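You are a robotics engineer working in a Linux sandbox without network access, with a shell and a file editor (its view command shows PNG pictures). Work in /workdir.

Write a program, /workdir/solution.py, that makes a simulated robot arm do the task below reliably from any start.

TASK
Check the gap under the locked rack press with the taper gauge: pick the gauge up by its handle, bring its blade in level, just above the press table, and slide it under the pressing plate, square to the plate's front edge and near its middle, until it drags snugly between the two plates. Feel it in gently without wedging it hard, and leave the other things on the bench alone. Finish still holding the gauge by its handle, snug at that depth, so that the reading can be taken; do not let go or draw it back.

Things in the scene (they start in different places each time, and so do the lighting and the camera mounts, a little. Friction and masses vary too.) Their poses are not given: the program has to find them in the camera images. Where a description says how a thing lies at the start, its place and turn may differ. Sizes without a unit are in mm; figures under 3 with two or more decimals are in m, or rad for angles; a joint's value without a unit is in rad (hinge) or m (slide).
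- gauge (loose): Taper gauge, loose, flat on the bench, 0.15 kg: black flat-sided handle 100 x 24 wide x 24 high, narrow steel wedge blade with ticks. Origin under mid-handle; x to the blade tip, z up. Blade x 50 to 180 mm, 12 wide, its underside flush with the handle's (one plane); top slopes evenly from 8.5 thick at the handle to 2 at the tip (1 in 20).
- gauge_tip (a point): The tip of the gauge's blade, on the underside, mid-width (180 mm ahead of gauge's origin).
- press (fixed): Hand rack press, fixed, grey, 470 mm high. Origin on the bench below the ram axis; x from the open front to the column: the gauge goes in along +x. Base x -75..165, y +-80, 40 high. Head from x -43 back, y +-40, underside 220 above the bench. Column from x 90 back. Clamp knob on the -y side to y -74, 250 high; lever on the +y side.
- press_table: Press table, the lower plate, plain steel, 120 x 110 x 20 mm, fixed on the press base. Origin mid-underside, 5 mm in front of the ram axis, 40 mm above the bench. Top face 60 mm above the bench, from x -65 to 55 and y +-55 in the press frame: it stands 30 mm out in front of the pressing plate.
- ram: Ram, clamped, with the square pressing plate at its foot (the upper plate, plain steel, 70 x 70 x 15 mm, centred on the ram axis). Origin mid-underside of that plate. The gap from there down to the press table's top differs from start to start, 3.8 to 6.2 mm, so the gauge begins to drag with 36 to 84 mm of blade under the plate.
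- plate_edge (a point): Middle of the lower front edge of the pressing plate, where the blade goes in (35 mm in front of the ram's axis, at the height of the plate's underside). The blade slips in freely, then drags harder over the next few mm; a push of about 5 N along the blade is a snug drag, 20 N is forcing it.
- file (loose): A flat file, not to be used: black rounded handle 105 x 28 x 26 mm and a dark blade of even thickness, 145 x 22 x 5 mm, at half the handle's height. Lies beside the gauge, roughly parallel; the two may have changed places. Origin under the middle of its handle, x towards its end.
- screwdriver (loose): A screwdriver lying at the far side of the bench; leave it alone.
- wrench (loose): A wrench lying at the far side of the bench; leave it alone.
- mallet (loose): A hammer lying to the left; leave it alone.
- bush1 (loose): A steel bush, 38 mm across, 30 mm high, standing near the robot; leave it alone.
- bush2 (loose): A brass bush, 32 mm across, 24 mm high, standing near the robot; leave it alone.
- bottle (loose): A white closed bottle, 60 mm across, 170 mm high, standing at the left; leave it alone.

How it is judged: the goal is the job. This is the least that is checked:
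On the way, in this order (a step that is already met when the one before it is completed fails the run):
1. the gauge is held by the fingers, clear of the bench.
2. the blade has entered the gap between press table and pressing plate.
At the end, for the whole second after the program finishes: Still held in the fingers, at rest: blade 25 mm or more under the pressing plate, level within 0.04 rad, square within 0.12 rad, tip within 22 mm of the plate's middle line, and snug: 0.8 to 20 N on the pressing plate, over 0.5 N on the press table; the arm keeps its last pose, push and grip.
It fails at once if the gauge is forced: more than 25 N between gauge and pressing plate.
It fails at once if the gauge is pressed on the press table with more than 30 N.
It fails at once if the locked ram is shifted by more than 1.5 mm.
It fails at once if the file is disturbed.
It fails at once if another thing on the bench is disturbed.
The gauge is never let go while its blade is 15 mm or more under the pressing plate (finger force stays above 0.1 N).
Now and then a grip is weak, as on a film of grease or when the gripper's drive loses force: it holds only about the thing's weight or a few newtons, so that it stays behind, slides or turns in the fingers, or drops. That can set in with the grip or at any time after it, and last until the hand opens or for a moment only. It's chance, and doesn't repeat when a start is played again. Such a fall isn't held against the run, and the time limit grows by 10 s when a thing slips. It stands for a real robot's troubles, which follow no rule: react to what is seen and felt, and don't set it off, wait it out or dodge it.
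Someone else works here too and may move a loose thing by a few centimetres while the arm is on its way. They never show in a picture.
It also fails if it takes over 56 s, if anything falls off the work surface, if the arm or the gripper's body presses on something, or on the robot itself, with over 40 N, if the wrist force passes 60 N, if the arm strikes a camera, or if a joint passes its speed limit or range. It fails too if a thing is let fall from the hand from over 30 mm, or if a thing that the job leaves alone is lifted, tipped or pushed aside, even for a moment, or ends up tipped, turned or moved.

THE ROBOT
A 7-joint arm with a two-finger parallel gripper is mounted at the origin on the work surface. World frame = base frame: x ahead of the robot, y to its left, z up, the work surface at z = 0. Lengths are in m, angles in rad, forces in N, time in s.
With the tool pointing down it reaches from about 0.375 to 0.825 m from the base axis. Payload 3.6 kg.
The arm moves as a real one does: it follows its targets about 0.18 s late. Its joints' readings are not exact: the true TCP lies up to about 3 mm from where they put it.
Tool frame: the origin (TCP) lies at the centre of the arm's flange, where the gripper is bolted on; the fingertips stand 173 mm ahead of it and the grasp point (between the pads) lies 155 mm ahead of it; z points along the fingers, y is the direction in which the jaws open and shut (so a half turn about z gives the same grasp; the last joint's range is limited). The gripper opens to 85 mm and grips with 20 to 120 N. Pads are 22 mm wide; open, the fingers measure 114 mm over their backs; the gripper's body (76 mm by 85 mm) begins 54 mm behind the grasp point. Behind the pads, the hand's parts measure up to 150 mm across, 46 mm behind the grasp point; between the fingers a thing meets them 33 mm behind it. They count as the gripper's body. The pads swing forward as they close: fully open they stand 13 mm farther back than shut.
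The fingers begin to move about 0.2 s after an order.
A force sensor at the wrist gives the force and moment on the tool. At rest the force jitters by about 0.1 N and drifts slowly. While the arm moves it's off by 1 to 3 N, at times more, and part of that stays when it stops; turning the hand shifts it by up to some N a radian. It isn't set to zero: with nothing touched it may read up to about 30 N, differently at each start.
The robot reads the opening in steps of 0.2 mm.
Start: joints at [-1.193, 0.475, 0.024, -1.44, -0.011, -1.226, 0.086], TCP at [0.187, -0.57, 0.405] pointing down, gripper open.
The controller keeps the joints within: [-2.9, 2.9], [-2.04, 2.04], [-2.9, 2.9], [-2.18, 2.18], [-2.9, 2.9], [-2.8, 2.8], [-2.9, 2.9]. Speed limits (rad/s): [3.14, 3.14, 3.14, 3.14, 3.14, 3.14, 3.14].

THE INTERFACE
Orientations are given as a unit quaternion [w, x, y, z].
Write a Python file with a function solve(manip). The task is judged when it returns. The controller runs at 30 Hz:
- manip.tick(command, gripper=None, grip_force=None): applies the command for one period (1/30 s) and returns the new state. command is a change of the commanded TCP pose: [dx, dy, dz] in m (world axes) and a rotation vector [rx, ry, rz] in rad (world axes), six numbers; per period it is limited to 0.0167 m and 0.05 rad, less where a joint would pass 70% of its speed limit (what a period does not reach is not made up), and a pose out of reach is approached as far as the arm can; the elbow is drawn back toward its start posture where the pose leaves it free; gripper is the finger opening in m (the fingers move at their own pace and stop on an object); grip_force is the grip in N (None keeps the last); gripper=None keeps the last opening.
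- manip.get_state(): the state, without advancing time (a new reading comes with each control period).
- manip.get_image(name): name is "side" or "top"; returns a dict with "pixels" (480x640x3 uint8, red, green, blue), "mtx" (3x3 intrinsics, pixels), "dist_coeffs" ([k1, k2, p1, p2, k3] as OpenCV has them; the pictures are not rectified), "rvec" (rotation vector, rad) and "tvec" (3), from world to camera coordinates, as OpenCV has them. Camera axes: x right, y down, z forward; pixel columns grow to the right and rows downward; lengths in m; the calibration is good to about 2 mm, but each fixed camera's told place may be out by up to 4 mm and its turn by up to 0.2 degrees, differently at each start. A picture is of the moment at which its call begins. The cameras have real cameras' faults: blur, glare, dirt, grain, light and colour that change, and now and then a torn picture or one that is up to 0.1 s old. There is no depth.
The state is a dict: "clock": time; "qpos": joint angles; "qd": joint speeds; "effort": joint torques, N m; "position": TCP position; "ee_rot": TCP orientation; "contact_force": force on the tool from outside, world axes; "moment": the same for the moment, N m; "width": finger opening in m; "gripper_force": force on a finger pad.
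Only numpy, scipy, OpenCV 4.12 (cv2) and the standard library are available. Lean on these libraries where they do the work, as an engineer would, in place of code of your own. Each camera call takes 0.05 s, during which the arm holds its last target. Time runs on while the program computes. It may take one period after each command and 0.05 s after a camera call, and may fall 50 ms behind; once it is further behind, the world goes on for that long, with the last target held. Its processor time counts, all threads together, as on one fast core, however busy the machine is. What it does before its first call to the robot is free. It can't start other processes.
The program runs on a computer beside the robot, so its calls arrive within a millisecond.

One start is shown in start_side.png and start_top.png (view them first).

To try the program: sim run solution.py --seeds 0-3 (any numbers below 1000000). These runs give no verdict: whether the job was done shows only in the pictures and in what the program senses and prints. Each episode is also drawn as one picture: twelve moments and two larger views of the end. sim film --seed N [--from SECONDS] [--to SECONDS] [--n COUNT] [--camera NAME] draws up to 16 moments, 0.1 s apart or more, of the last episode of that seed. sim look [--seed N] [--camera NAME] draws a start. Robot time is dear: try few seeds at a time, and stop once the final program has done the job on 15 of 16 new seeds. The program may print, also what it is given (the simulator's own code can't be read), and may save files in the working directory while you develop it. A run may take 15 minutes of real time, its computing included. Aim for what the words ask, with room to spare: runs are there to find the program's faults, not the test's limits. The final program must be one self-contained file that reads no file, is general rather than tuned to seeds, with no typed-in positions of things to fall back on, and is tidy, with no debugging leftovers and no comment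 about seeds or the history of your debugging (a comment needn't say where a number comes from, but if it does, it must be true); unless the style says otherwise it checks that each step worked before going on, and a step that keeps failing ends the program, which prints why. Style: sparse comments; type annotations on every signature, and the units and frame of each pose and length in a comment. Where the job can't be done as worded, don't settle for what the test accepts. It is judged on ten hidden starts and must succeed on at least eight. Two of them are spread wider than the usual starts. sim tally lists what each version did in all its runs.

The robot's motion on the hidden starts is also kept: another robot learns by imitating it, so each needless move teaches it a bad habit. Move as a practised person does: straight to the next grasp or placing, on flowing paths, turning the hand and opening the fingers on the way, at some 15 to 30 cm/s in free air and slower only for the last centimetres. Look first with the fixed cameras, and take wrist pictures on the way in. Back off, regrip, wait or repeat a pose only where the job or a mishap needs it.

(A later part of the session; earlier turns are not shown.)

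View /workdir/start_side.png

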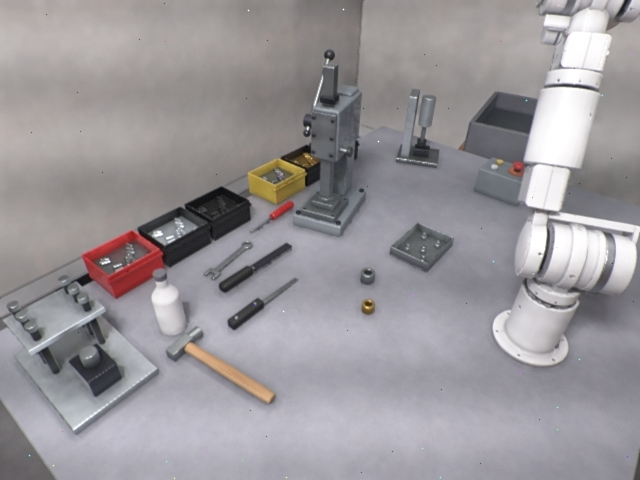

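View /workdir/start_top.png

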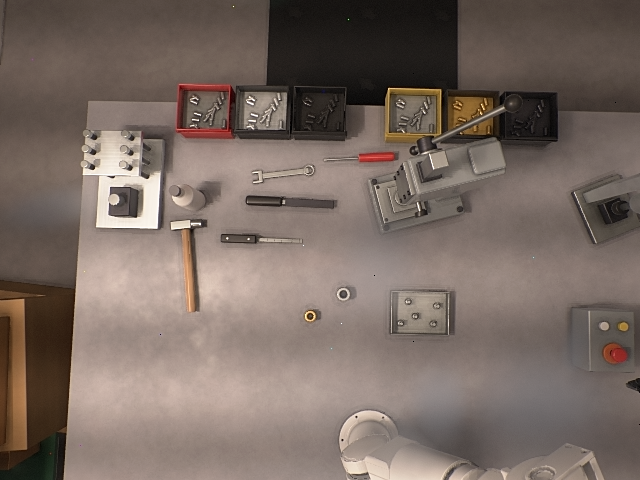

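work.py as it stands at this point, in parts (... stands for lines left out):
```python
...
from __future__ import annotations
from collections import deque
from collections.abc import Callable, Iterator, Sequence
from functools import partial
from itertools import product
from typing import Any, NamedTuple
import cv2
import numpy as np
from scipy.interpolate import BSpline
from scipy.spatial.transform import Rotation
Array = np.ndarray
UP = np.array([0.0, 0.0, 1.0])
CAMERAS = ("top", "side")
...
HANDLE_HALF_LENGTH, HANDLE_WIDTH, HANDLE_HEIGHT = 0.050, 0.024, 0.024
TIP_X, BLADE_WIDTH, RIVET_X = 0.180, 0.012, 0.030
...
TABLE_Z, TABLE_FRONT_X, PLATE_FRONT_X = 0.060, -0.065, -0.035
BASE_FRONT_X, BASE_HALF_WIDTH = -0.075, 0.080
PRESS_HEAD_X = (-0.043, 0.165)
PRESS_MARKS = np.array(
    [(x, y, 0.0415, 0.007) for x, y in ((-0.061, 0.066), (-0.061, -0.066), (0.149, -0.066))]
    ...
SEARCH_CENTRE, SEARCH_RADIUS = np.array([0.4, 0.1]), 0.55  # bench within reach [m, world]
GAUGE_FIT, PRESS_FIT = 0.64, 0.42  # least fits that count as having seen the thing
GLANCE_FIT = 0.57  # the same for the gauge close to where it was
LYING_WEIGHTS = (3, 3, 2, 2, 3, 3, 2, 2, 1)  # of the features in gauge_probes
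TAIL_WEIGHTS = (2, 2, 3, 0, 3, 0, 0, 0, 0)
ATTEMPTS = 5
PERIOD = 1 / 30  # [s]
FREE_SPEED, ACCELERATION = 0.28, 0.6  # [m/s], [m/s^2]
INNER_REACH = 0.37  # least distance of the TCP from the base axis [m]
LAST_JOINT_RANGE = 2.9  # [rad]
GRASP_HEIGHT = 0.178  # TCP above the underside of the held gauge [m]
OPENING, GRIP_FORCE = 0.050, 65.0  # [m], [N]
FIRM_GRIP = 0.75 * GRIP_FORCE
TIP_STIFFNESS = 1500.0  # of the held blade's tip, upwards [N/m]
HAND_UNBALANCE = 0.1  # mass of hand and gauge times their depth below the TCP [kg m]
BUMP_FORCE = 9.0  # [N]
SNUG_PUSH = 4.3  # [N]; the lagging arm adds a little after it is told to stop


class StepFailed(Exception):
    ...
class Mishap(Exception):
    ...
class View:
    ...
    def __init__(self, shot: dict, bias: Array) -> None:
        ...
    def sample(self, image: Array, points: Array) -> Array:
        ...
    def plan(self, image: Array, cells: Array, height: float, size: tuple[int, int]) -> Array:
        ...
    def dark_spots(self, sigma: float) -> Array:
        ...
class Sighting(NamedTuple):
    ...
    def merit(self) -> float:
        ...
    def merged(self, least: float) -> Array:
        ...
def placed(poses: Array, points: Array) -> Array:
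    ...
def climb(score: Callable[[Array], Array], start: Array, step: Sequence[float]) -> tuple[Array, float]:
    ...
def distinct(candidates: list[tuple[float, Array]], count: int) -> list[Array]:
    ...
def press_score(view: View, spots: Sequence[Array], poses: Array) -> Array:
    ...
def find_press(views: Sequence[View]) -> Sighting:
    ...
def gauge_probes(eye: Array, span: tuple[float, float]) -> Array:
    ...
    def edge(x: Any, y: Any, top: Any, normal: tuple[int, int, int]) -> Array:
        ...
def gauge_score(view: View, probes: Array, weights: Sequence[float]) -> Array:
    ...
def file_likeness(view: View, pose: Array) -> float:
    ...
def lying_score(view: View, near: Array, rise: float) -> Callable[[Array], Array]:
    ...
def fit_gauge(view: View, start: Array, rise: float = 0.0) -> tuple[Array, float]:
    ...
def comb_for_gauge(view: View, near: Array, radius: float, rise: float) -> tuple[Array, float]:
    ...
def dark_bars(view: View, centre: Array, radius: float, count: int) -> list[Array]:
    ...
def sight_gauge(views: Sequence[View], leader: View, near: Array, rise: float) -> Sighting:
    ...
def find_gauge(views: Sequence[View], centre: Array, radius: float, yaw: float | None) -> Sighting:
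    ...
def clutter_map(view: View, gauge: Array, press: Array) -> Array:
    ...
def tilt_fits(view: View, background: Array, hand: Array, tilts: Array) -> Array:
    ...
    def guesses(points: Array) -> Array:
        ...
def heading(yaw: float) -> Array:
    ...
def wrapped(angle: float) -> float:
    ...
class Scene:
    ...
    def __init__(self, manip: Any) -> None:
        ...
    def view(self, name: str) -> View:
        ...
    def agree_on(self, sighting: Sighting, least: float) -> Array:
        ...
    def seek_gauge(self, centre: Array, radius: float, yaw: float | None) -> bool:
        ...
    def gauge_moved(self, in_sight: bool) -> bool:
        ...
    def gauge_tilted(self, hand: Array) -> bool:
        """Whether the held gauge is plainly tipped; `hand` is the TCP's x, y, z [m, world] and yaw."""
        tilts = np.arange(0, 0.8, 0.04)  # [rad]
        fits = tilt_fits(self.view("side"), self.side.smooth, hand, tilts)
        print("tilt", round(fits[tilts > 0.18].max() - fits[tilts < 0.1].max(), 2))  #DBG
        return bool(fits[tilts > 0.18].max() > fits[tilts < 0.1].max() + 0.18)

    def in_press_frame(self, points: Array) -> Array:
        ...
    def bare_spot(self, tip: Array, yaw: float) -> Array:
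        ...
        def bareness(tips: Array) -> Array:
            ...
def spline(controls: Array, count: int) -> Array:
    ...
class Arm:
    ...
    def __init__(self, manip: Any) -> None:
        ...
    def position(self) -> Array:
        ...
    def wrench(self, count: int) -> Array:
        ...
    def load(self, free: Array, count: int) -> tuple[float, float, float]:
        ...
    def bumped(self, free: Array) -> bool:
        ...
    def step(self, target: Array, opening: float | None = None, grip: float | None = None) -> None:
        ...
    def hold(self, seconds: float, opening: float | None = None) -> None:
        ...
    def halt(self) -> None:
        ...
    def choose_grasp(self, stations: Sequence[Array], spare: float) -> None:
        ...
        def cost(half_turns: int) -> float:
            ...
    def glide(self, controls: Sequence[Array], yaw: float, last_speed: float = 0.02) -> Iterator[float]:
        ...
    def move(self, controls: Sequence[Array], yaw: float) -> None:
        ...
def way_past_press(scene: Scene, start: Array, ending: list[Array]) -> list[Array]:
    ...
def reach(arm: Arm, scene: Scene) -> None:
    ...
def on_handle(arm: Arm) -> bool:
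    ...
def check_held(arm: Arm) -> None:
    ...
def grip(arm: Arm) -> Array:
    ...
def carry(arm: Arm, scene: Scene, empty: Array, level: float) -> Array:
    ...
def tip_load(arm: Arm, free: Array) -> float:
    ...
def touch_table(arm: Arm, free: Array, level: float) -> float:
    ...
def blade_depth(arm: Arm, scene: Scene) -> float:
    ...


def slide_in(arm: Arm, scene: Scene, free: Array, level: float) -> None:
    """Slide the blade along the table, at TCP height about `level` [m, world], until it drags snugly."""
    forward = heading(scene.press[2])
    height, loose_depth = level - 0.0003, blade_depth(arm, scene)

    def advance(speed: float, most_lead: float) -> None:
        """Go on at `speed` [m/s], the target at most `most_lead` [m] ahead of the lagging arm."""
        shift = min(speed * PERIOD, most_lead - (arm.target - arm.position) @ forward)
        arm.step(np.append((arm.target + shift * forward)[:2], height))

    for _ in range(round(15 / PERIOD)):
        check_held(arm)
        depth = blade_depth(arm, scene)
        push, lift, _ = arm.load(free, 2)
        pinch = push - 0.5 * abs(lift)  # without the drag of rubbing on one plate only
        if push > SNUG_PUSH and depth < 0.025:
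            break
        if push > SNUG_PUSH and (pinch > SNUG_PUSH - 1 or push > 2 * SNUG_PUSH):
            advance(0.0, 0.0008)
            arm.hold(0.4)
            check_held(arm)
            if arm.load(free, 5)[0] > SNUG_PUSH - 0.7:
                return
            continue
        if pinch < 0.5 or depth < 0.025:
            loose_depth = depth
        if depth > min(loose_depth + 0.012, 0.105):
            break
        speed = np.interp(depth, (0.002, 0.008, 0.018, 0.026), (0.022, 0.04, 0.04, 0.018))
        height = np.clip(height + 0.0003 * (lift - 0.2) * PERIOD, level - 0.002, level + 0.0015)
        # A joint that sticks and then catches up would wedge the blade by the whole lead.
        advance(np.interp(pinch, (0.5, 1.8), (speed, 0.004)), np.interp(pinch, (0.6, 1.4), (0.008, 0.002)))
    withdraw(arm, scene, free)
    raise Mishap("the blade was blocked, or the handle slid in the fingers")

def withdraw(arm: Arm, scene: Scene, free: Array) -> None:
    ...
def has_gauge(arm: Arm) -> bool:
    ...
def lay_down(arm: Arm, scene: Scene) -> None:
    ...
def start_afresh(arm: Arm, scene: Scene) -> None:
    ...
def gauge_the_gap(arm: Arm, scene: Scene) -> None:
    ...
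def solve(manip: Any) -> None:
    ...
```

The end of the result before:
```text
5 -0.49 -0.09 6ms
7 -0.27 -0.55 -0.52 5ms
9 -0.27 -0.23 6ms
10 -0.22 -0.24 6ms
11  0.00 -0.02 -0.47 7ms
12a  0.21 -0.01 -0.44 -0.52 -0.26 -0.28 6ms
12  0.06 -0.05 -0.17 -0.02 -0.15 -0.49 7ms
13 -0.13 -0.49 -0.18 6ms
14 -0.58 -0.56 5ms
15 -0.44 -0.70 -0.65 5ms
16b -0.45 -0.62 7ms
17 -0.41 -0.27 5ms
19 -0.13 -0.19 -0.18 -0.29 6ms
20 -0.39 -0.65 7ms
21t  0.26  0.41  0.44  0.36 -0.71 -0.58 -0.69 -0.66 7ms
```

```bash
cd /workdir; python3 - <<'E'
s=open('work.py').read()
def rep(a,b):
    global s
    assert s.count(a)==1,(a,s.count(a)); s=s.replace(a,b)
rep(".max() + 0.18)",".max() + 0.2)")
rep("def advance(speed: float, most_lead: float)","def advance(speed: float, most_lead: float, grip_force: float | None = None)")
rep("[:2], height))","[:2], height), grip=grip_force)")
rep('''        # A joint that sticks and then catches up would wedge the blade by the whole lead.
        advance(np.interp(pinch, (0.5, 1.8), (speed, 0.004)), np.interp(pinch, (0.6, 1.4), (0.008, 0.002)))
''','''        # A joint that sticks and then catches up would wedge the blade by the whole lead.
        most_lead = np.interp(pinch, (0.6, 1.4), (0.008, 0.002))
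        sliding = depth > loose_depth + 0.006
        advance(np.interp(pinch, (0.5, 1.8), (speed, 0.004)), most_lead, TIGHT_GRIP if sliding else None)
''')
rep("FIRM_GRIP = 0.75 * GRIP_FORCE","FIRM_GRIP, TIGHT_GRIP = 0.75 * GRIP_FORCE, 120.0  # least sound reading; order for a sliding handle [N]")
open('work.py','w').write(s)
E
grep -v '#DBG' work.py > solution.py; awk 'length>115{print FILENAME": "FNR" "length}' solution.py; cat solution.py | sed -n '1,62p;270,800p'
```

```text
"""Feel a taper gauge into the gap under a locked rack press.

Units are m, rad, s and N, and vectors are in the world frame, unless a comment says otherwise.
A "flat pose" is (x [m], y [m], yaw [rad]) of a thing's frame on the bench, in the world frame.
The gauge's "rise" [rad] is how far it is tipped up about its tail when its blade lies on the press.
"""
from __future__ import annotations

from collections import deque
from collections.abc import Callable, Iterator, Sequence
from functools import partial
from itertools import product
from typing import Any, NamedTuple

import cv2
import numpy as np
from scipy.interpolate import BSpline
from scipy.spatial.transform import Rotation

Array = np.ndarray
UP = np.array([0.0, 0.0, 1.0])
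CAMERAS = ("top", "side")

# Gauge, in its own frame [m].
HANDLE_HALF_LENGTH, HANDLE_WIDTH, HANDLE_HEIGHT = 0.050, 0.024, 0.024
TIP_X, BLADE_WIDTH, RIVET_X = 0.180, 0.012, 0.030

# Press, in its own frame [m]. The marks are its dark bolt heads and knobs: x, y, z, radius.
TABLE_Z, TABLE_FRONT_X, PLATE_FRONT_X = 0.060, -0.065, -0.035
BASE_FRONT_X, BASE_HALF_WIDTH = -0.075, 0.080
PRESS_HEAD_X = (-0.043, 0.165)
PRESS_MARKS = np.array(
    [(x, y, 0.0415, 0.007) for x, y in ((-0.061, 0.066), (-0.061, -0.066), (0.149, -0.066))]
    + [(x, y, TABLE_Z, 0.005) for x, y in ((-0.057, 0.046), (-0.057, -0.046), (0.047, -0.046))]
    + [(-0.040, y, z, 0.005) for y in (-0.027, 0.027) for z in (0.242, 0.292, 0.342)]
    + [(-0.005, -0.068, 0.249, 0.014), (0.166, 0.073, 0.453, 0.016)]
)

SEARCH_CENTRE, SEARCH_RADIUS = np.array([0.4, 0.1]), 0.55  # bench within reach [m, world]
GAUGE_FIT, PRESS_FIT = 0.64, 0.42  # least fits that count as having seen the thing
GLANCE_FIT = 0.57  # the same for the gauge close to where it was
LYING_WEIGHTS = (3, 3, 2, 2, 3, 3, 2, 2, 1)  # of the features in gauge_probes
TAIL_WEIGHTS = (2, 2, 3, 0, 3, 0, 0, 0, 0)

ATTEMPTS = 5
PERIOD = 1 / 30  # [s]
FREE_SPEED, ACCELERATION = 0.28, 0.6  # [m/s], [m/s^2]
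INNER_REACH = 0.37  # least distance of the TCP from the base axis [m]
LAST_JOINT_RANGE = 2.9  # [rad]
GRASP_HEIGHT = 0.178  # TCP above the underside of the held gauge [m]
OPENING, GRIP_FORCE = 0.050, 65.0  # [m], [N]
FIRM_GRIP, TIGHT_GRIP = 0.75 * GRIP_FORCE, 120.0  # least sound reading; order for a sliding handle [N]
TIP_STIFFNESS = 1500.0  # of the held blade's tip, upwards [N/m]
HAND_UNBALANCE = 0.1  # mass of hand and gauge times their depth below the TCP [kg m]
BUMP_FORCE = 9.0  # [N]
SNUG_PUSH = 4.3  # [N]; the lagging arm adds a little after it is told to stop


class StepFailed(Exception):
    """A step cannot be completed; the message says why."""


            candidates.append((best, np.append(cells @ (*where, 1), yaw)))
    return distinct(candidates, count)


def sight_gauge(views: Sequence[View], leader: View, near: Array, rise: float) -> Sighting:
    """The gauge as the view `leader` finds it around the flat pose `near`, refitted in every view."""
    start, _ = comb_for_gauge(leader, near, 0.03, rise)
    poses, fits = zip(*(fit_gauge(view, start, rise) for view in views))
    return Sighting(np.array(poses), np.array(fits), rise)


def find_gauge(views: Sequence[View], centre: Array, radius: float, yaw: float | None) -> Sighting:
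    """The likeliest flat-lying gauge within `radius` [m] of `centre` (x, y) [m, world].

    If `yaw` [rad] is given, the blade is known to point within a quarter turn of it.
    """
    sightings = []
    for view in views:
        rough = [fit_gauge(view, bar - (0, 0, flip)) for bar in dark_bars(view, centre, radius, 14)
                 for flip in (0, np.pi) if yaw is None or np.cos(bar[2] - flip - yaw) >= 0]
        rough.sort(key=lambda r: -r[1])
        sightings += [sight_gauge(views, view, near, 0.0) for near, _ in rough[:6]]
    return max(sightings, key=Sighting.merit)


def clutter_map(view: View, gauge: Array, press: Array) -> Array:
    """Per pixel, 0 on bare bench up to 1 on other things; gauge and press are flat poses."""
    ground = cv2.medianBlur(np.uint8(view.smooth * 40), 41) / 40
    detail = cv2.blur(np.abs(view.smooth - cv2.blur(view.smooth, (7, 7))), (5, 5))
    things = np.uint8((np.abs(view.smooth - ground) > 0.3) | (detail > 0.008 + 2 * np.median(detail)))
    for pose, x0, x1, half, value in ((gauge, -0.07, 0.195, 0.028, 0), (press, -0.085, 0.175, 0.09, 1)):
        box = np.array([(x0, -half, 0), (x1, -half, 0), (x1, half, 0), (x0, half, 0)])  # [m, its frame]
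        cv2.fillPoly(things, np.int32(cv2.perspectiveTransform(placed(pose[None], box), view.matrix)), value)
    return cv2.GaussianBlur(np.float32(cv2.dilate(things, None, iterations=2)), (0, 0), 2.0)


def tilt_fits(view: View, background: Array, hand: Array, tilts: Array) -> Array:
    """Fit of the held gauge at each tilt [rad, tip down]; `hand` is the TCP's x, y, z [m, world], yaw.

    Both the handle's tail and the blade count, as either may be hard to see.
    """
    turn = Rotation.from_euler("z", hand[3])
    origin = hand[:3] - GRASP_HEIGHT * UP
    pivot = 0.65 * HANDLE_HEIGHT * UP  # middle of the pads' hold [m, gauge frame]
    rotations = (turn * Rotation.from_euler("y", tilts[:, None])).as_matrix().swapaxes(1, 2)
    errors = np.array(list(product(np.linspace(-0.004, 0.004, 4), repeat=3)))  # [m, world]

    def guesses(points: Array) -> Array:
        return np.concatenate((points.reshape(-1, 3) - pivot) @ rotations + pivot + origin + errors[:, None, None])

    probes = gauge_probes(turn.inv().apply(view.eye - origin), (-0.046, -0.022))
    tail = gauge_score(view, guesses(probes), TAIL_WEIGHTS)
    lines = np.array([(x, y, 0.003) for y in (-0.013, 0, 0.013) for x in np.linspace(0.08, 0.172, 20)])
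    right, middle, left = np.split(view.sample(view.smooth - background, guesses(lines)), 3, axis=1)
    ridge = middle - np.clip(middle, np.minimum(left, right), np.maximum(left, right))
    blade = np.abs(np.tanh(ridge / 0.1).mean(axis=1))
    return (tail + 0.6 * blade).reshape(len(errors), -1).max(axis=0)


def heading(yaw: float) -> Array:
    """Level unit vector [world] at `yaw` [rad]."""
    return np.array([np.cos(yaw), np.sin(yaw), 0.0])


def wrapped(angle: float) -> float:
    return (angle + np.pi) % (2 * np.pi) - np.pi


class Scene:
    """What the cameras know: the flat poses of `press` and `gauge`, and where the bench is bare."""

    def __init__(self, manip: Any) -> None:
        self.manip = manip
        for _ in range(4):
            shots = [manip.get_image(name) for name in CAMERAS]
            press = find_press([View(shot, np.zeros(3)) for shot in shots])
            if press.fits.min() >= PRESS_FIT:
                break
        if press.fits.max() < PRESS_FIT:
            raise StepFailed("the press is not to be seen")
        self.bias = {name: np.zeros(3) for name in CAMERAS}
        self.press = self.agree_on(press, PRESS_FIT)
        self.gauge, self.rise = np.zeros(3), 0.0
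        if not self.seek_gauge(SEARCH_CENTRE, SEARCH_RADIUS, None):
            raise StepFailed("the gauge is not to be seen")
        self.top, self.side = (View(shot, self.bias[name]) for name, shot in zip(CAMERAS, shots))
        self.clutter = clutter_map(self.top, self.gauge, self.press)

    def view(self, name: str) -> View:
        return View(self.manip.get_image(name), self.bias[name])

    def agree_on(self, sighting: Sighting, least: float) -> Array:
        """Merge into one flat pose and shift the cameras to it, so that either can be used alone."""
        agreed = sighting.merged(least)
        for name, pose, fit in zip(CAMERAS, sighting.poses, sighting.fits):
            if fit >= least:
                self.bias[name][:2] += (pose - agreed)[:2]
        return agreed

    def seek_gauge(self, centre: Array, radius: float, yaw: float | None) -> bool:
        """Look for the gauge within `radius` [m] of `centre` [m, world], about at `yaw` [rad]."""
        for _ in range(3):
            views = [self.view(name) for name in CAMERAS]
            gauge = find_gauge(views, centre, radius, yaw)
            flat = gauge.merged(GAUGE_FIT)
            x, y, _ = self.in_press_frame(flat * (1, 1, 0) + TIP_X * heading(flat[2]))
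            if x > BASE_FRONT_X - 0.005 and abs(y) < BASE_HALF_WIDTH + 0.02:
                # It may be propped on the base or on the table, which only both views together can tell.
                propped = [sight_gauge(views, view, flat, rise) for view in views for rise in (0.18, 0.29)]
                gauge = max([gauge, *propped], key=Sighting.merit)
                if gauge.fits.min() < GLANCE_FIT:
                    continue
            if gauge.fits.max() >= GAUGE_FIT:
                self.gauge, self.rise = self.agree_on(gauge, GAUGE_FIT), gauge.rise
                return True
        return False

    def gauge_moved(self, in_sight: bool) -> bool:
        """Glance at the gauge and note if it lies elsewhere; unless `in_sight`, fingers may hide it."""
        for name in ("side", "top", "side"):
            view = self.view(name)
            old, old_fit = fit_gauge(view, self.gauge, self.rise)
            new, new_fit = comb_for_gauge(view, self.gauge, 0.07, self.rise)
            pose, fit = (new, new_fit) if new_fit > max(old_fit + 0.05, GLANCE_FIT) else (old, old_fit)
            stayed = np.hypot(*(pose - self.gauge)[:2]) < 0.005 and abs(wrapped(pose[2] - self.gauge[2])) < 0.12
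            if not stayed and fit >= (GLANCE_FIT if in_sight else GAUGE_FIT):
                self.gauge = pose
                return True
            if not in_sight or (stayed and fit >= 0.75 * GLANCE_FIT):
                return False
        raise Mishap("the gauge is no longer where it was seen")

    def gauge_tilted(self, hand: Array) -> bool:
        """Whether the held gauge is plainly tipped; `hand` is the TCP's x, y, z [m, world] and yaw."""
        tilts = np.arange(0, 0.8, 0.04)  # [rad]
        fits = tilt_fits(self.view("side"), self.side.smooth, hand, tilts)
        return bool(fits[tilts > 0.18].max() > fits[tilts < 0.1].max() + 0.2)

    def in_press_frame(self, points: Array) -> Array:
        """Points [m, world] as [m, press frame]."""
        return (points - (*self.press[:2], 0)) @ Rotation.from_euler("z", self.press[2]).as_matrix()

    def bare_spot(self, tip: Array, yaw: float) -> Array:
        """Flat pose to lay the gauge at, dragging its tip least from `tip` [m, world] and `yaw`."""
        outline = np.array([(x - TIP_X, y, 0.01) for x in np.arange(-0.05, 0.195, 0.01)
                            for y in np.linspace(-1, 1, 7) * (0.045 if abs(x) < 0.025 else 0.012)])
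        start = np.append(tip[:2], yaw)

        def bareness(tips: Array) -> Array:
            covered = self.top.sample(self.clutter, placed(tips, outline)).mean(axis=1)
            return -4 * covered - np.linalg.norm((tips - start) * (1, 1, 0.04), axis=1)

        best, _ = climb(bareness, start, (0.02, 0.02, 0.12))
        return best - TIP_X * heading(best[2])


# ---------------------------------------------------------------- motion

def spline(controls: Array, count: int) -> Array:
    """`count` points of the clamped B-spline on `controls`, which run along the first axis."""
    degree = min(3, len(controls) - 1)
    knots = np.r_[[0] * degree, np.linspace(0, 1, len(controls) - degree + 1), [1] * degree]
    return BSpline(knots, controls, degree)(np.linspace(0, 1, count))


class Arm:
    """The arm with its tool pointing down, steered by TCP position and the gauge's yaw."""

    def __init__(self, manip: Any) -> None:
        self.manip = manip
        self.state = manip.get_state()
        self.target = self.position  # commanded TCP [m, world]
        self.velocity = np.zeros(3)  # of the target [m/s, world]
        self.rotation = Rotation.from_quat(self.state["ee_rot"], scalar_first=True)  # commanded [world]
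        self.yaw = float(self.rotation.as_euler("xyz")[2])  # where a held blade points [rad, world]
        self.half_turns = 0  # of the tool's x axis from that
        self.wrenches: deque[Array] = deque(maxlen=30)
        self.trail: deque[Array] = deque(maxlen=7)  # measured (x, y, z [m, world], yaw [rad])

    @property
    def position(self) -> Array:
        """Measured TCP [m, world]."""
        return np.array(self.state["position"], float)

    def wrench(self, count: int) -> Array:
        """Mean of the last `count` readings: rows force [N] and moment [N m], world axes."""
        return np.mean(list(self.wrenches)[-count:], axis=0)

    def load(self, free: Array, count: int) -> tuple[float, float, float]:
        """Beyond the wrench `free`: force back along the blade and up [N], moment tip down [N m]."""
        force, moment = self.wrench(count) - free
        yaw = self.trail[-1][3]
        return -force @ heading(yaw), force[2], moment @ heading(yaw + np.pi / 2)

    def bumped(self, free: Array) -> bool:
        return bool(np.linalg.norm((self.wrench(1) - free)[0]) > BUMP_FORCE)

    def step(self, target: Array, opening: float | None = None, grip: float | None = None) -> None:
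        """One period towards TCP `target` [m, world], with finger `opening` [m] and `grip` [N]."""
        goal = Rotation.from_euler("xz", [np.pi, self.yaw + np.pi * self.half_turns])
        shift, turn = target - self.target, (goal * self.rotation.inv()).as_rotvec()
        shift /= max(1.0, np.linalg.norm(shift) / 0.015)
        turn /= max(1.0, np.linalg.norm(turn) / 0.045)
        self.state = self.manip.tick(np.r_[shift, turn], opening, grip)
        self.target, self.velocity = self.target + shift, shift / PERIOD
        self.rotation = Rotation.from_rotvec(turn) * self.rotation
        self.wrenches.append(np.array([self.state["contact_force"], self.state["moment"]]))
        tool_yaw = Rotation.from_quat(self.state["ee_rot"], scalar_first=True).as_euler("xyz")[2]
        self.trail.append(np.append(self.position, tool_yaw - np.pi * self.half_turns))

    def hold(self, seconds: float, opening: float | None = None) -> None:
        for _ in range(round(seconds / PERIOD)):
            self.step(self.target, opening)

    def halt(self) -> None:
        """Take back the way that the lagging arm has still to go, but for a braking distance."""
        lead = self.target - self.position
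        stop = self.position + lead * np.interp(np.linalg.norm(lead), (0.015, 0.045), (0, 0.5))
        while np.linalg.norm(stop - self.target) > 1e-6:
            self.step(stop)
        self.hold(0.2)

    def choose_grasp(self, stations: Sequence[Array], spare: float) -> None:
        """Of the two grasps, take the nearer that leaves the last joint `spare` [rad] at each flat pose."""
        tool_yaw = self.yaw + np.pi * self.half_turns
        # With the tool down, the last joint follows the arm's bearing less the tool's yaw.
        offset = self.state["qpos"][6] - np.arctan2(self.target[1], self.target[0])
        first = stations[0][2]

        def cost(half_turns: int) -> float:
            turn = wrapped(first + np.pi * half_turns - tool_yaw)
            joint = max(abs(offset + np.arctan2(y, x) - turn - wrapped(yaw - first)) for x, y, yaw in stations)
            return abs(turn) + 100 * (joint > LAST_JOINT_RANGE - spare)

        self.half_turns = min((0, 1), key=cost)
        self.yaw = tool_yaw - np.pi * self.half_turns

    def glide(self, controls: Sequence[Array], yaw: float, last_speed: float = 0.02) -> Iterator[float]:
        """Flow along the spline on TCP `controls` [m, world], turning to `yaw` [rad] on the way.

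        Arrives at `last_speed` [m/s]. Yields the distance still to go [m] after each period.
        """
        pace = float(np.linalg.norm(self.velocity))
        lead_in = [self.target + 0.1 * self.velocity] if pace > 0.03 else []
        points = spline(np.array([self.target, *lead_in, *controls]), 200)
        along = np.r_[0, np.cumsum(np.linalg.norm(np.diff(points, axis=0), axis=1) + 1e-9)]
        total, done = along[-1], 0.0
        first_yaw, turn = self.yaw, wrapped(yaw - self.yaw)
        turning = (min(0.03, 0.25 * total), 0.85 * total)  # stretch of the path [m]
        bend = np.linalg.norm(np.gradient(np.gradient(points, along, axis=0), along, axis=0), axis=1)
        limit = np.sqrt(1.5 * ACCELERATION / (bend + 1e-6)).clip(0.04, FREE_SPEED)
        limit = np.minimum(limit, 0.8 * np.ptp(turning) / max(abs(turn), 1e-9))
        limit = np.minimum(limit, last_speed + 3.0 * (total - along))
        braking = np.minimum.accumulate((limit**2 + ACCELERATION * along)[::-1])[::-1]
        limit = np.sqrt(braking - ACCELERATION * along)
        while done < total:
            pace = min(pace + ACCELERATION * PERIOD, np.interp(done, along, limit))
            done = min(done + pace * PERIOD, total)
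            share = np.interp(done, turning, (0, 1))
            self.yaw = first_yaw + turn * share**2 * (3 - 2 * share)
            self.step(np.array([np.interp(done, along, axis) for axis in points.T]))
            yield total - done

    def move(self, controls: Sequence[Array], yaw: float) -> None:
        """Glide to the end of the TCP `controls` [m, world] and to `yaw` [rad]."""
        for _ in self.glide(controls, yaw, last_speed=0.05):
            pass
        self.hold(0.1)


# ---------------------------------------------------------------- the job

def way_past_press(scene: Scene, start: Array, ending: list[Array]) -> list[Array]:
    """Spline controls from TCP `start` to `ending` on the robot's side of the press [m, world]."""
    bearing = np.arctan2(scene.press[1], scene.press[0])
    if np.arctan2(start[1], start[0]) > bearing - 0.1:
        return ending
    routes = np.array([[start, r1 * heading(bearing - 0.3) + start[2] * UP,
                        r2 * heading(bearing + 0.3) + start[2] * UP, *ending]
                       for r1, r2 in product(np.arange(0.34, 0.62, 0.015), repeat=2)])
    points = spline(routes.swapaxes(0, 1), 60)
    x, y, _ = np.moveaxis(scene.in_press_frame(points), -1, 0)
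    room = np.hypot(x - np.clip(x, *PRESS_HEAD_X), y).min(axis=0)
    nearest = np.linalg.norm(points[..., :2], axis=-1).min(axis=0)
    length = np.linalg.norm(np.diff(points, axis=0), axis=-1).sum(axis=0)
    best = np.argmin(length + 10 * np.maximum(0.18 - room, 0) + 100 * np.maximum(INNER_REACH - nearest, 0))
    routes[best, 1:3, 2] += np.clip(3 * (0.16 - room[best]), 0, 0.1)  # where tight, over the clamp knob
    return list(routes[best, 1:])


def reach(arm: Arm, scene: Scene) -> None:
    """Bring the open fingers down around the handle, following the gauge if it is moved."""
    arm.step(arm.target, OPENING)
    if arm.target[2] < GRASP_HEIGHT + HANDLE_HEIGHT:  # already astride it, for a regrip
        arm.move([np.append(arm.target[:2], GRASP_HEIGHT)], arm.yaw)
        return
    free = arm.wrench(10)
    for spare in (0.4, 0.2, 0.2, 0.2):  # more at first, so that a nudge does not change the grasp
        arm.choose_grasp([scene.gauge, scene.press - TIP_X * heading(scene.press[2])], spare)
        grasp = np.append(scene.gauge[:2], GRASP_HEIGHT)
        headroom = np.clip(arm.target[2] - GRASP_HEIGHT, 0.08, 0.15)
        ending = [grasp + headroom * UP, grasp + 0.06 * UP, grasp]
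        glances = [0.13, 0.072] if arm.target[2] > GRASP_HEIGHT + 0.16 else [0.072]  # still to go [m]
        for left in arm.glide(way_past_press(scene, arm.target, ending), scene.gauge[2]):
            if glances:
                free = arm.wrench(10)
                if left < glances[0] and scene.gauge_moved(in_sight=glances.pop(0) > 0.1):
                    break
            elif arm.bumped(free):
                raise Mishap("the fingers touched something on the way down")
        else:
            return
    raise Mishap("the gauge keeps being moved")


def on_handle(arm: Arm) -> bool:
    return bool(abs(arm.state["width"] - HANDLE_WIDTH) < 0.005)


def check_held(arm: Arm) -> None:
    if not on_handle(arm):
        raise Mishap("the handle is not between the fingers")


def grip(arm: Arm) -> Array:
    """Close on the handle; returns the empty hand's wrench."""
    for _ in range(11):  # the fingers have not arrived yet
        arm.step(arm.target, 0.0, GRIP_FORCE)
    empty = arm.wrench(6)
    for _ in range(20):
        width = arm.state["width"]
        arm.step(arm.target)
        if arm.state["gripper_force"] > FIRM_GRIP and width - arm.state["width"] < 0.0003:
            check_held(arm)
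            return empty
    raise Mishap("the grip did not build up")


def carry(arm: Arm, scene: Scene, empty: Array, level: float) -> Array:
    """Bring the tip just over the press table, which it touches at TCP height `level` [m, world].

    Returns the wrench with the gauge hanging free there.
    """
    forward = heading(scene.press[2])
    ledge = np.append(scene.press[:2], level) + ((TABLE_FRONT_X + PLATE_FRONT_X) / 2 - TIP_X) * forward
    start = arm.target
    controls = [start + 0.06 * UP, start + 0.095 * UP, ledge - 0.04 * forward + 0.025 * UP,
                ledge + 0.025 * UP, ledge + 0.001 * UP]
    free, glances, last_glance = empty, 0, -np.inf
    usual_hang, usual_grip = 0.0, arm.state["gripper_force"]
    for left in arm.glide(controls, scene.press[2], last_speed=0.008):
        check_held(arm)
        if arm.state["gripper_force"] < FIRM_GRIP:
            raise Mishap("the grip gave way")
        if glances == 0 and arm.position[2] < start[2] + 0.052:
            continue
        if arm.bumped(empty):
            raise Mishap("the gauge ran into something")
        if left < 0.012:
            if tip_load(arm, free) > 1.2:
                raise Mishap("the tip met the press table early")
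            continue
        free = arm.wrench(8)
        # The blade's weight is too slight to judge a slip by; a change in it only prompts a glance.
        trail = np.array(arm.trail)
        surge = (trail[6] - 2 * trail[3] + trail[0])[:3] @ heading(trail[3, 3]) / (3 * PERIOD) ** 2
        hang = arm.load(empty, 6)[2] - HAND_UNBALANCE * surge
        odd = hang < usual_hang - 0.035 or abs(arm.state["gripper_force"] - usual_grip) > 2
        due = glances == 0 or (glances == 1 and left < 0.09)
        if (due or odd) and arm.state["clock"] > last_glance + 0.25:
            if scene.gauge_tilted(trail[-1]):
                raise Mishap("the gauge has tipped in the fingers")
            glances, last_glance = glances + due, arm.state["clock"]
            usual_hang, usual_grip = min(hang, 0.05), arm.state["gripper_force"]
    return arm.wrench(10)


def tip_load(arm: Arm, free: Array) -> float:
    """Upward force on the blade's tip [N], read from the moment, which is steadier than the force."""
    return -arm.load(free, 2)[2] / TIP_X


def touch_table(arm: Arm, free: Array, level: float) -> float:
    """Feel for the press table near TCP height `level`; returns the height found [m, world]."""
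    while tip_load(arm, free) < 0.55:
        if arm.target[2] < level - 0.005:
            raise Mishap("the tip does not bear on the press table")
        arm.step(arm.target - 0.005 * PERIOD * UP)
        check_held(arm)
    found = float(arm.position[2] + tip_load(arm, free) / TIP_STIFFNESS)
    if abs(found - level) > 0.0025:
        raise Mishap("the blade is not level")
    return found


def blade_depth(arm: Arm, scene: Scene) -> float:
    """Length of blade under the pressing plate [m, along the press's x axis]."""
    return float(scene.in_press_frame(arm.position)[0] + TIP_X - PLATE_FRONT_X)


def slide_in(arm: Arm, scene: Scene, free: Array, level: float) -> None:
    """Slide the blade along the table, at TCP height about `level` [m, world], until it drags snugly."""
    forward = heading(scene.press[2])
    height, loose_depth = level - 0.0003, blade_depth(arm, scene)

    def advance(speed: float, most_lead: float, grip_force: float | None = None) -> None:
        """Go on at `speed` [m/s], the target at most `most_lead` [m] ahead of the lagging arm."""
        shift = min(speed * PERIOD, most_lead - (arm.target - arm.position) @ forward)
        arm.step(np.append((arm.target + shift * forward)[:2], height), grip=grip_force)

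    for _ in range(round(15 / PERIOD)):
        check_held(arm)
        depth = blade_depth(arm, scene)
        push, lift, _ = arm.load(free, 2)
        pinch = push - 0.5 * abs(lift)  # without the drag of rubbing on one plate only
        if push > SNUG_PUSH and depth < 0.025:
            break
        if push > SNUG_PUSH and (pinch > SNUG_PUSH - 1 or push > 2 * SNUG_PUSH):
            advance(0.0, 0.0008)
            arm.hold(0.4)
            check_held(arm)
            if arm.load(free, 5)[0] > SNUG_PUSH - 0.7:
                return
            continue
        if pinch < 0.5 or depth < 0.025:
            loose_depth = depth
        if depth > min(loose_depth + 0.012, 0.105):
            break
        speed = np.interp(depth, (0.002, 0.008, 0.018, 0.026), (0.022, 0.04, 0.04, 0.018))
        height = np.clip(height + 0.0003 * (lift - 0.2) * PERIOD, level - 0.002, level + 0.0015)
        # A joint that sticks and then catches up would wedge the blade by the whole lead.
        most_lead = np.interp(pinch, (0.6, 1.4), (0.008, 0.002))
        sliding = depth > loose_depth + 0.006
        advance(np.interp(pinch, (0.5, 1.8), (speed, 0.004)), most_lead, TIGHT_GRIP if sliding else None)
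    withdraw(arm, scene, free)
    raise Mishap("the blade was blocked, or the handle slid in the fingers")


def withdraw(arm: Arm, scene: Scene, free: Array) -> None:
    """Ease the blade out of the gap; if it stays put, keep hold rather than slide off the handle."""
    forward, deepest = heading(scene.press[2]), blade_depth(arm, scene)
    for _ in range(round(8 / PERIOD)):
        if blade_depth(arm, scene) < -0.005:
            return
        speed = np.interp(deepest - blade_depth(arm, scene), (0.003, 0.010), (0.008, 0.04))
        arm.step(arm.target - speed * PERIOD * forward)
        check_held(arm)
        push, lift, _ = arm.load(free, 8)
        if blade_depth(arm, scene) < deepest - 0.025 and -push - 0.8 * abs(lift) > 1.2:
            while blade_depth(arm, scene) < deepest and arm.load(free, 2)[0] < SNUG_PUSH:
                arm.step(arm.target + 0.01 * PERIOD * forward)
            raise StepFailed("the grip is too weak to push the gauge snug or to draw it out")


def has_gauge(arm: Arm) -> bool:
    return bool(BLADE_WIDTH / 2 < arm.state["width"] < 1.5 * HANDLE_WIDTH)


def lay_down(arm: Arm, scene: Scene) -> None:
    """Lower the held gauge onto bare bench, which levels it again."""
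    controls = [arm.target]
    x, y, _ = scene.in_press_frame(arm.target + TIP_X * heading(arm.yaw))
    if x > -0.11 and abs(y) < 0.10:  # the tip is at the press
        controls = [arm.target - (x + 0.11) * heading(scene.press[2])] * 2
    spot = scene.gauge
    if np.linalg.norm(arm.target[:2] - spot[:2]) > 0.04 or x > -0.08:
        spot = scene.bare_spot(controls[0] + TIP_X * heading(arm.yaw), arm.yaw)
    free = arm.wrench(5)
    controls += [np.append(spot[:2], z) for z in (arm.target[2], min(arm.target[2], GRASP_HEIGHT + 0.015))]
    for _ in arm.glide(controls, spot[2]):
        if not has_gauge(arm) or arm.load(free, 1)[1] > BUMP_FORCE:
            break
    while arm.target[2] > GRASP_HEIGHT + 0.001 and has_gauge(arm) and arm.load(free, 1)[1] < BUMP_FORCE:
        arm.step(arm.target - 0.02 * PERIOD * UP)
    arm.halt()
    if has_gauge(arm) and arm.position[2] > GRASP_HEIGHT + 0.028:
        raise StepFailed("something is in the way of laying the gauge down")


def start_afresh(arm: Arm, scene: Scene) -> None:
    """After a mishap: get the gauge onto the bench, let go and, if it has moved, find it again."""
    arm.halt()
    barely_lifted = np.linalg.norm(arm.target - (*scene.gauge[:2], GRASP_HEIGHT)) < 0.04
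    if has_gauge(arm) and arm.position[2] > GRASP_HEIGHT + 0.003:
        lay_down(arm, scene)
    in_place = barely_lifted and on_handle(arm) and arm.target[2] < GRASP_HEIGHT + 0.015
    arm.hold(0.35, OPENING)
    if in_place:
        return
    arm.move([np.append(arm.target[:2], max(GRASP_HEIGHT + 0.11, arm.target[2] + 0.02))], arm.yaw)
    if scene.seek_gauge(arm.target[:2], 0.2, arm.yaw):
        return
    aside = (INNER_REACH + 0.02) * heading(np.arctan2(scene.press[1], scene.press[0]) + 0.4) + 0.4 * UP
    arm.move([np.append(arm.target[:2], aside[2]), aside], scene.press[2])
    if not scene.seek_gauge(SEARCH_CENTRE, SEARCH_RADIUS, None):
        raise StepFailed("the gauge is not to be seen lying flat on the bench")


def gauge_the_gap(arm: Arm, scene: Scene) -> None:
    reach(arm, scene)
    empty = grip(arm)
    if scene.rise:
        arm.move([arm.target + 0.05 * UP], arm.yaw)
        raise Mishap("the gauge lay propped on the press, so it is held aslant")
    level = arm.position[2] + TABLE_Z  # TCP height with the blade on the press table [m, world]
    free = carry(arm, scene, empty, level)
    slide_in(arm, scene, free, touch_table(arm, free, level))
    print(f"Snug at about {blade_depth(arm, scene) * 1000:.0f} mm, pushing {arm.load(free, 5)[0]:.1f} N.")


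def solve(manip: Any) -> None:
    try:
        scene = Scene(manip)
        arm = Arm(manip)
        for attempt in range(ATTEMPTS):
            if attempt:
                start_afresh(arm, scene)
            try:
                gauge_the_gap(arm, scene)
                return
            except Mishap as mishap:
                print(f"Mishap at {arm.state['clock']:.1f} s: {mishap}.")
        arm.halt()
        raise StepFailed(f"{ATTEMPTS} attempts went wrong")
    except StepFailed as failure:
        print(f"Giving up: {failure}.")
```

```bash
cd /workdir; python3 - <<'E'
s=open('work.py').read()
def rep(a,b):
    global s
    assert s.count(a)==1,(a,s.count(a)); s=s.replace(a,b)
rep("0.75 * GRIP_FORCE, 120","0.85 * GRIP_FORCE, 120")
rep('''                # It may be propped on the base or on the table, which only both views together can tell.
''','''                # It may be propped on the base or on the table, and the side view alone would misplace it.
''')
rep("if gauge.fits.min() < GLANCE_FIT:","if (gauge.fits[0] if yaw is None else gauge.fits.min()) < GLANCE_FIT:")
rep('''        if push > SNUG_PUSH and depth < 0.025:
            break
''','''        if depth < LOOSE_DEPTH and push > SNUG_PUSH:
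            break
        if 0.008 < depth < LOOSE_DEPTH and abs(pinch) < 1.5:  # any pinch read here is the sensor's drift
            free = free - np.outer((0.15 * pinch, 0), forward)
''')
rep("pinch < 0.5 or depth < 0.025","pinch < 0.5 or depth < LOOSE_DEPTH")
rep("SNUG_PUSH = 4.3","LOOSE_DEPTH, MOST_DEPTH = 0.024, 0.105  # blade under the plate: less than any gap takes, and more [m]\nSNUG_PUSH = 4.3")
rep("0.012, 0.105)","0.012, MOST_DEPTH)")
s=s.replace("loose_depth","drag_start")
rep('''        return np.concatenate((points.reshape(-1, 3) - pivot) @ rotations + pivot + origin + errors[:, None, None])
''','''        """`points` [m, gauge frame] for every error and tilt [m, world]."""
        tilted = (points.reshape(-1, 3) - pivot) @ rotations + pivot + origin
        return np.concatenate(tilted + errors[:, None, None])
''')
rep("(press, -0.085, 0.175, 0.09, 1)","(press, -0.085, 0.175, 0.09, 1)")
rep('"the gauge is not to be seen lying flat on the bench"','"the gauge cannot be found again"')
rep("def wrapped(angle: float) -> float:\n",'def wrapped(angle: float) -> float:\n    """`angle` [rad] within half a turn of zero."""\n')
open('work.py','w').write(s)
E
grep -v '#DBG' work.py > solution.py; sim run solution.py --seeds 100-107
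```

```text
seed 100: ran (15.3 s, 0.25 s of it while the program computed)
  peaks (forces smoothed over 0.04 s; joint_speed as a share of its limit): {'wrist_N': 6.49, 'joint_speed': 0.24}
  printed:
    Snug at about 87 mm, pushing 5.4 N.
seed 101: ran (14.15 s, 0.27 s of it while the program computed)
  peaks (forces smoothed over 0.04 s; joint_speed as a share of its limit): {'wrist_N': 6.29, 'joint_speed': 0.27}
  printed:
    Snug at about 50 mm, pushing 5.9 N.
seed 102: ran (14.36 s, 0.26 s of it while the program computed)
  peaks (forces smoothed over 0.04 s; joint_speed as a share of its limit): {'wrist_N': 7.43, 'joint_speed': 0.29}; upsets: ['gauge was moved 26 mm at 3.3 s']
  printed:
    Snug at about 66 mm, pushing 6.0 N.
seed 103: ran (16.12 s, 0.26 s of it while the program computed)
  peaks (forces smoothed over 0.04 s; joint_speed as a share of its limit): {'wrist_N': 5.57, 'joint_speed': 0.23}; upsets: ['gauge was moved 18 mm at 3.9 s']
  printed:
    Snug at about 78 mm, pushing 4.4 N.
seed 104: ran (19.92 s, 0.62 s of it while the program computed)
  peaks (forces smoothed over 0.04 s; joint_speed as a share of its limit): {'wrist_N': 10.25, 'joint_speed': 0.25}
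  printed:
    Mishap at 6.0 s: the gauge has tipped in the fingers.
    Snug at about 50 mm, pushing 5.2 N.
seed 105: ran (14.96 s, 0.26 s of it while the program computed)
  peaks (forces smoothed over 0.04 s; joint_speed as a share of its limit): {'wrist_N': 5.86, 'joint_speed': 0.24}; upsets: ['gauge was moved 29 mm at 4.1 s']
  printed:
    Snug at about 57 mm, pushing 4.8 N.
seed 106: ran (15.35 s, 0.28 s of it while the program computed)
  peaks (forces smoothed over 0.04 s; joint_speed as a share of its limit): {'wrist_N': 6.55, 'joint_speed': 0.28}
  printed:
    Snug at about 81 mm, pushing 5.2 N.
seed 107: ran (13.58 s, 0.27 s of it while the program computed)
  peaks (forces smoothed over 0.04 s; joint_speed as a share of its limit): {'wrist_N': 6.21, 'joint_speed': 0.38}
  printed:
    Snug at about 62 mm, pushing 6.7 N.
seed 100 drawn, picture: /workdir/pics/film_48_100.png
seed 101 drawn, picture: /workdir/pics/film_48_101.png
seed 102 drawn, picture: /workdir/pics/film_48_102.png
seed 103 drawn, picture: /workdir/pics/film_48_103.png
seed 104 drawn, picture: /workdir/pics/film_48_104.png
seed 105 drawn, picture: /workdir/pics/film_48_105.png
seed 106 drawn, picture: /workdir/pics/film_48_106.png
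seed 107 drawn, picture: /workdir/pics/film_48_107.png
8 run
```

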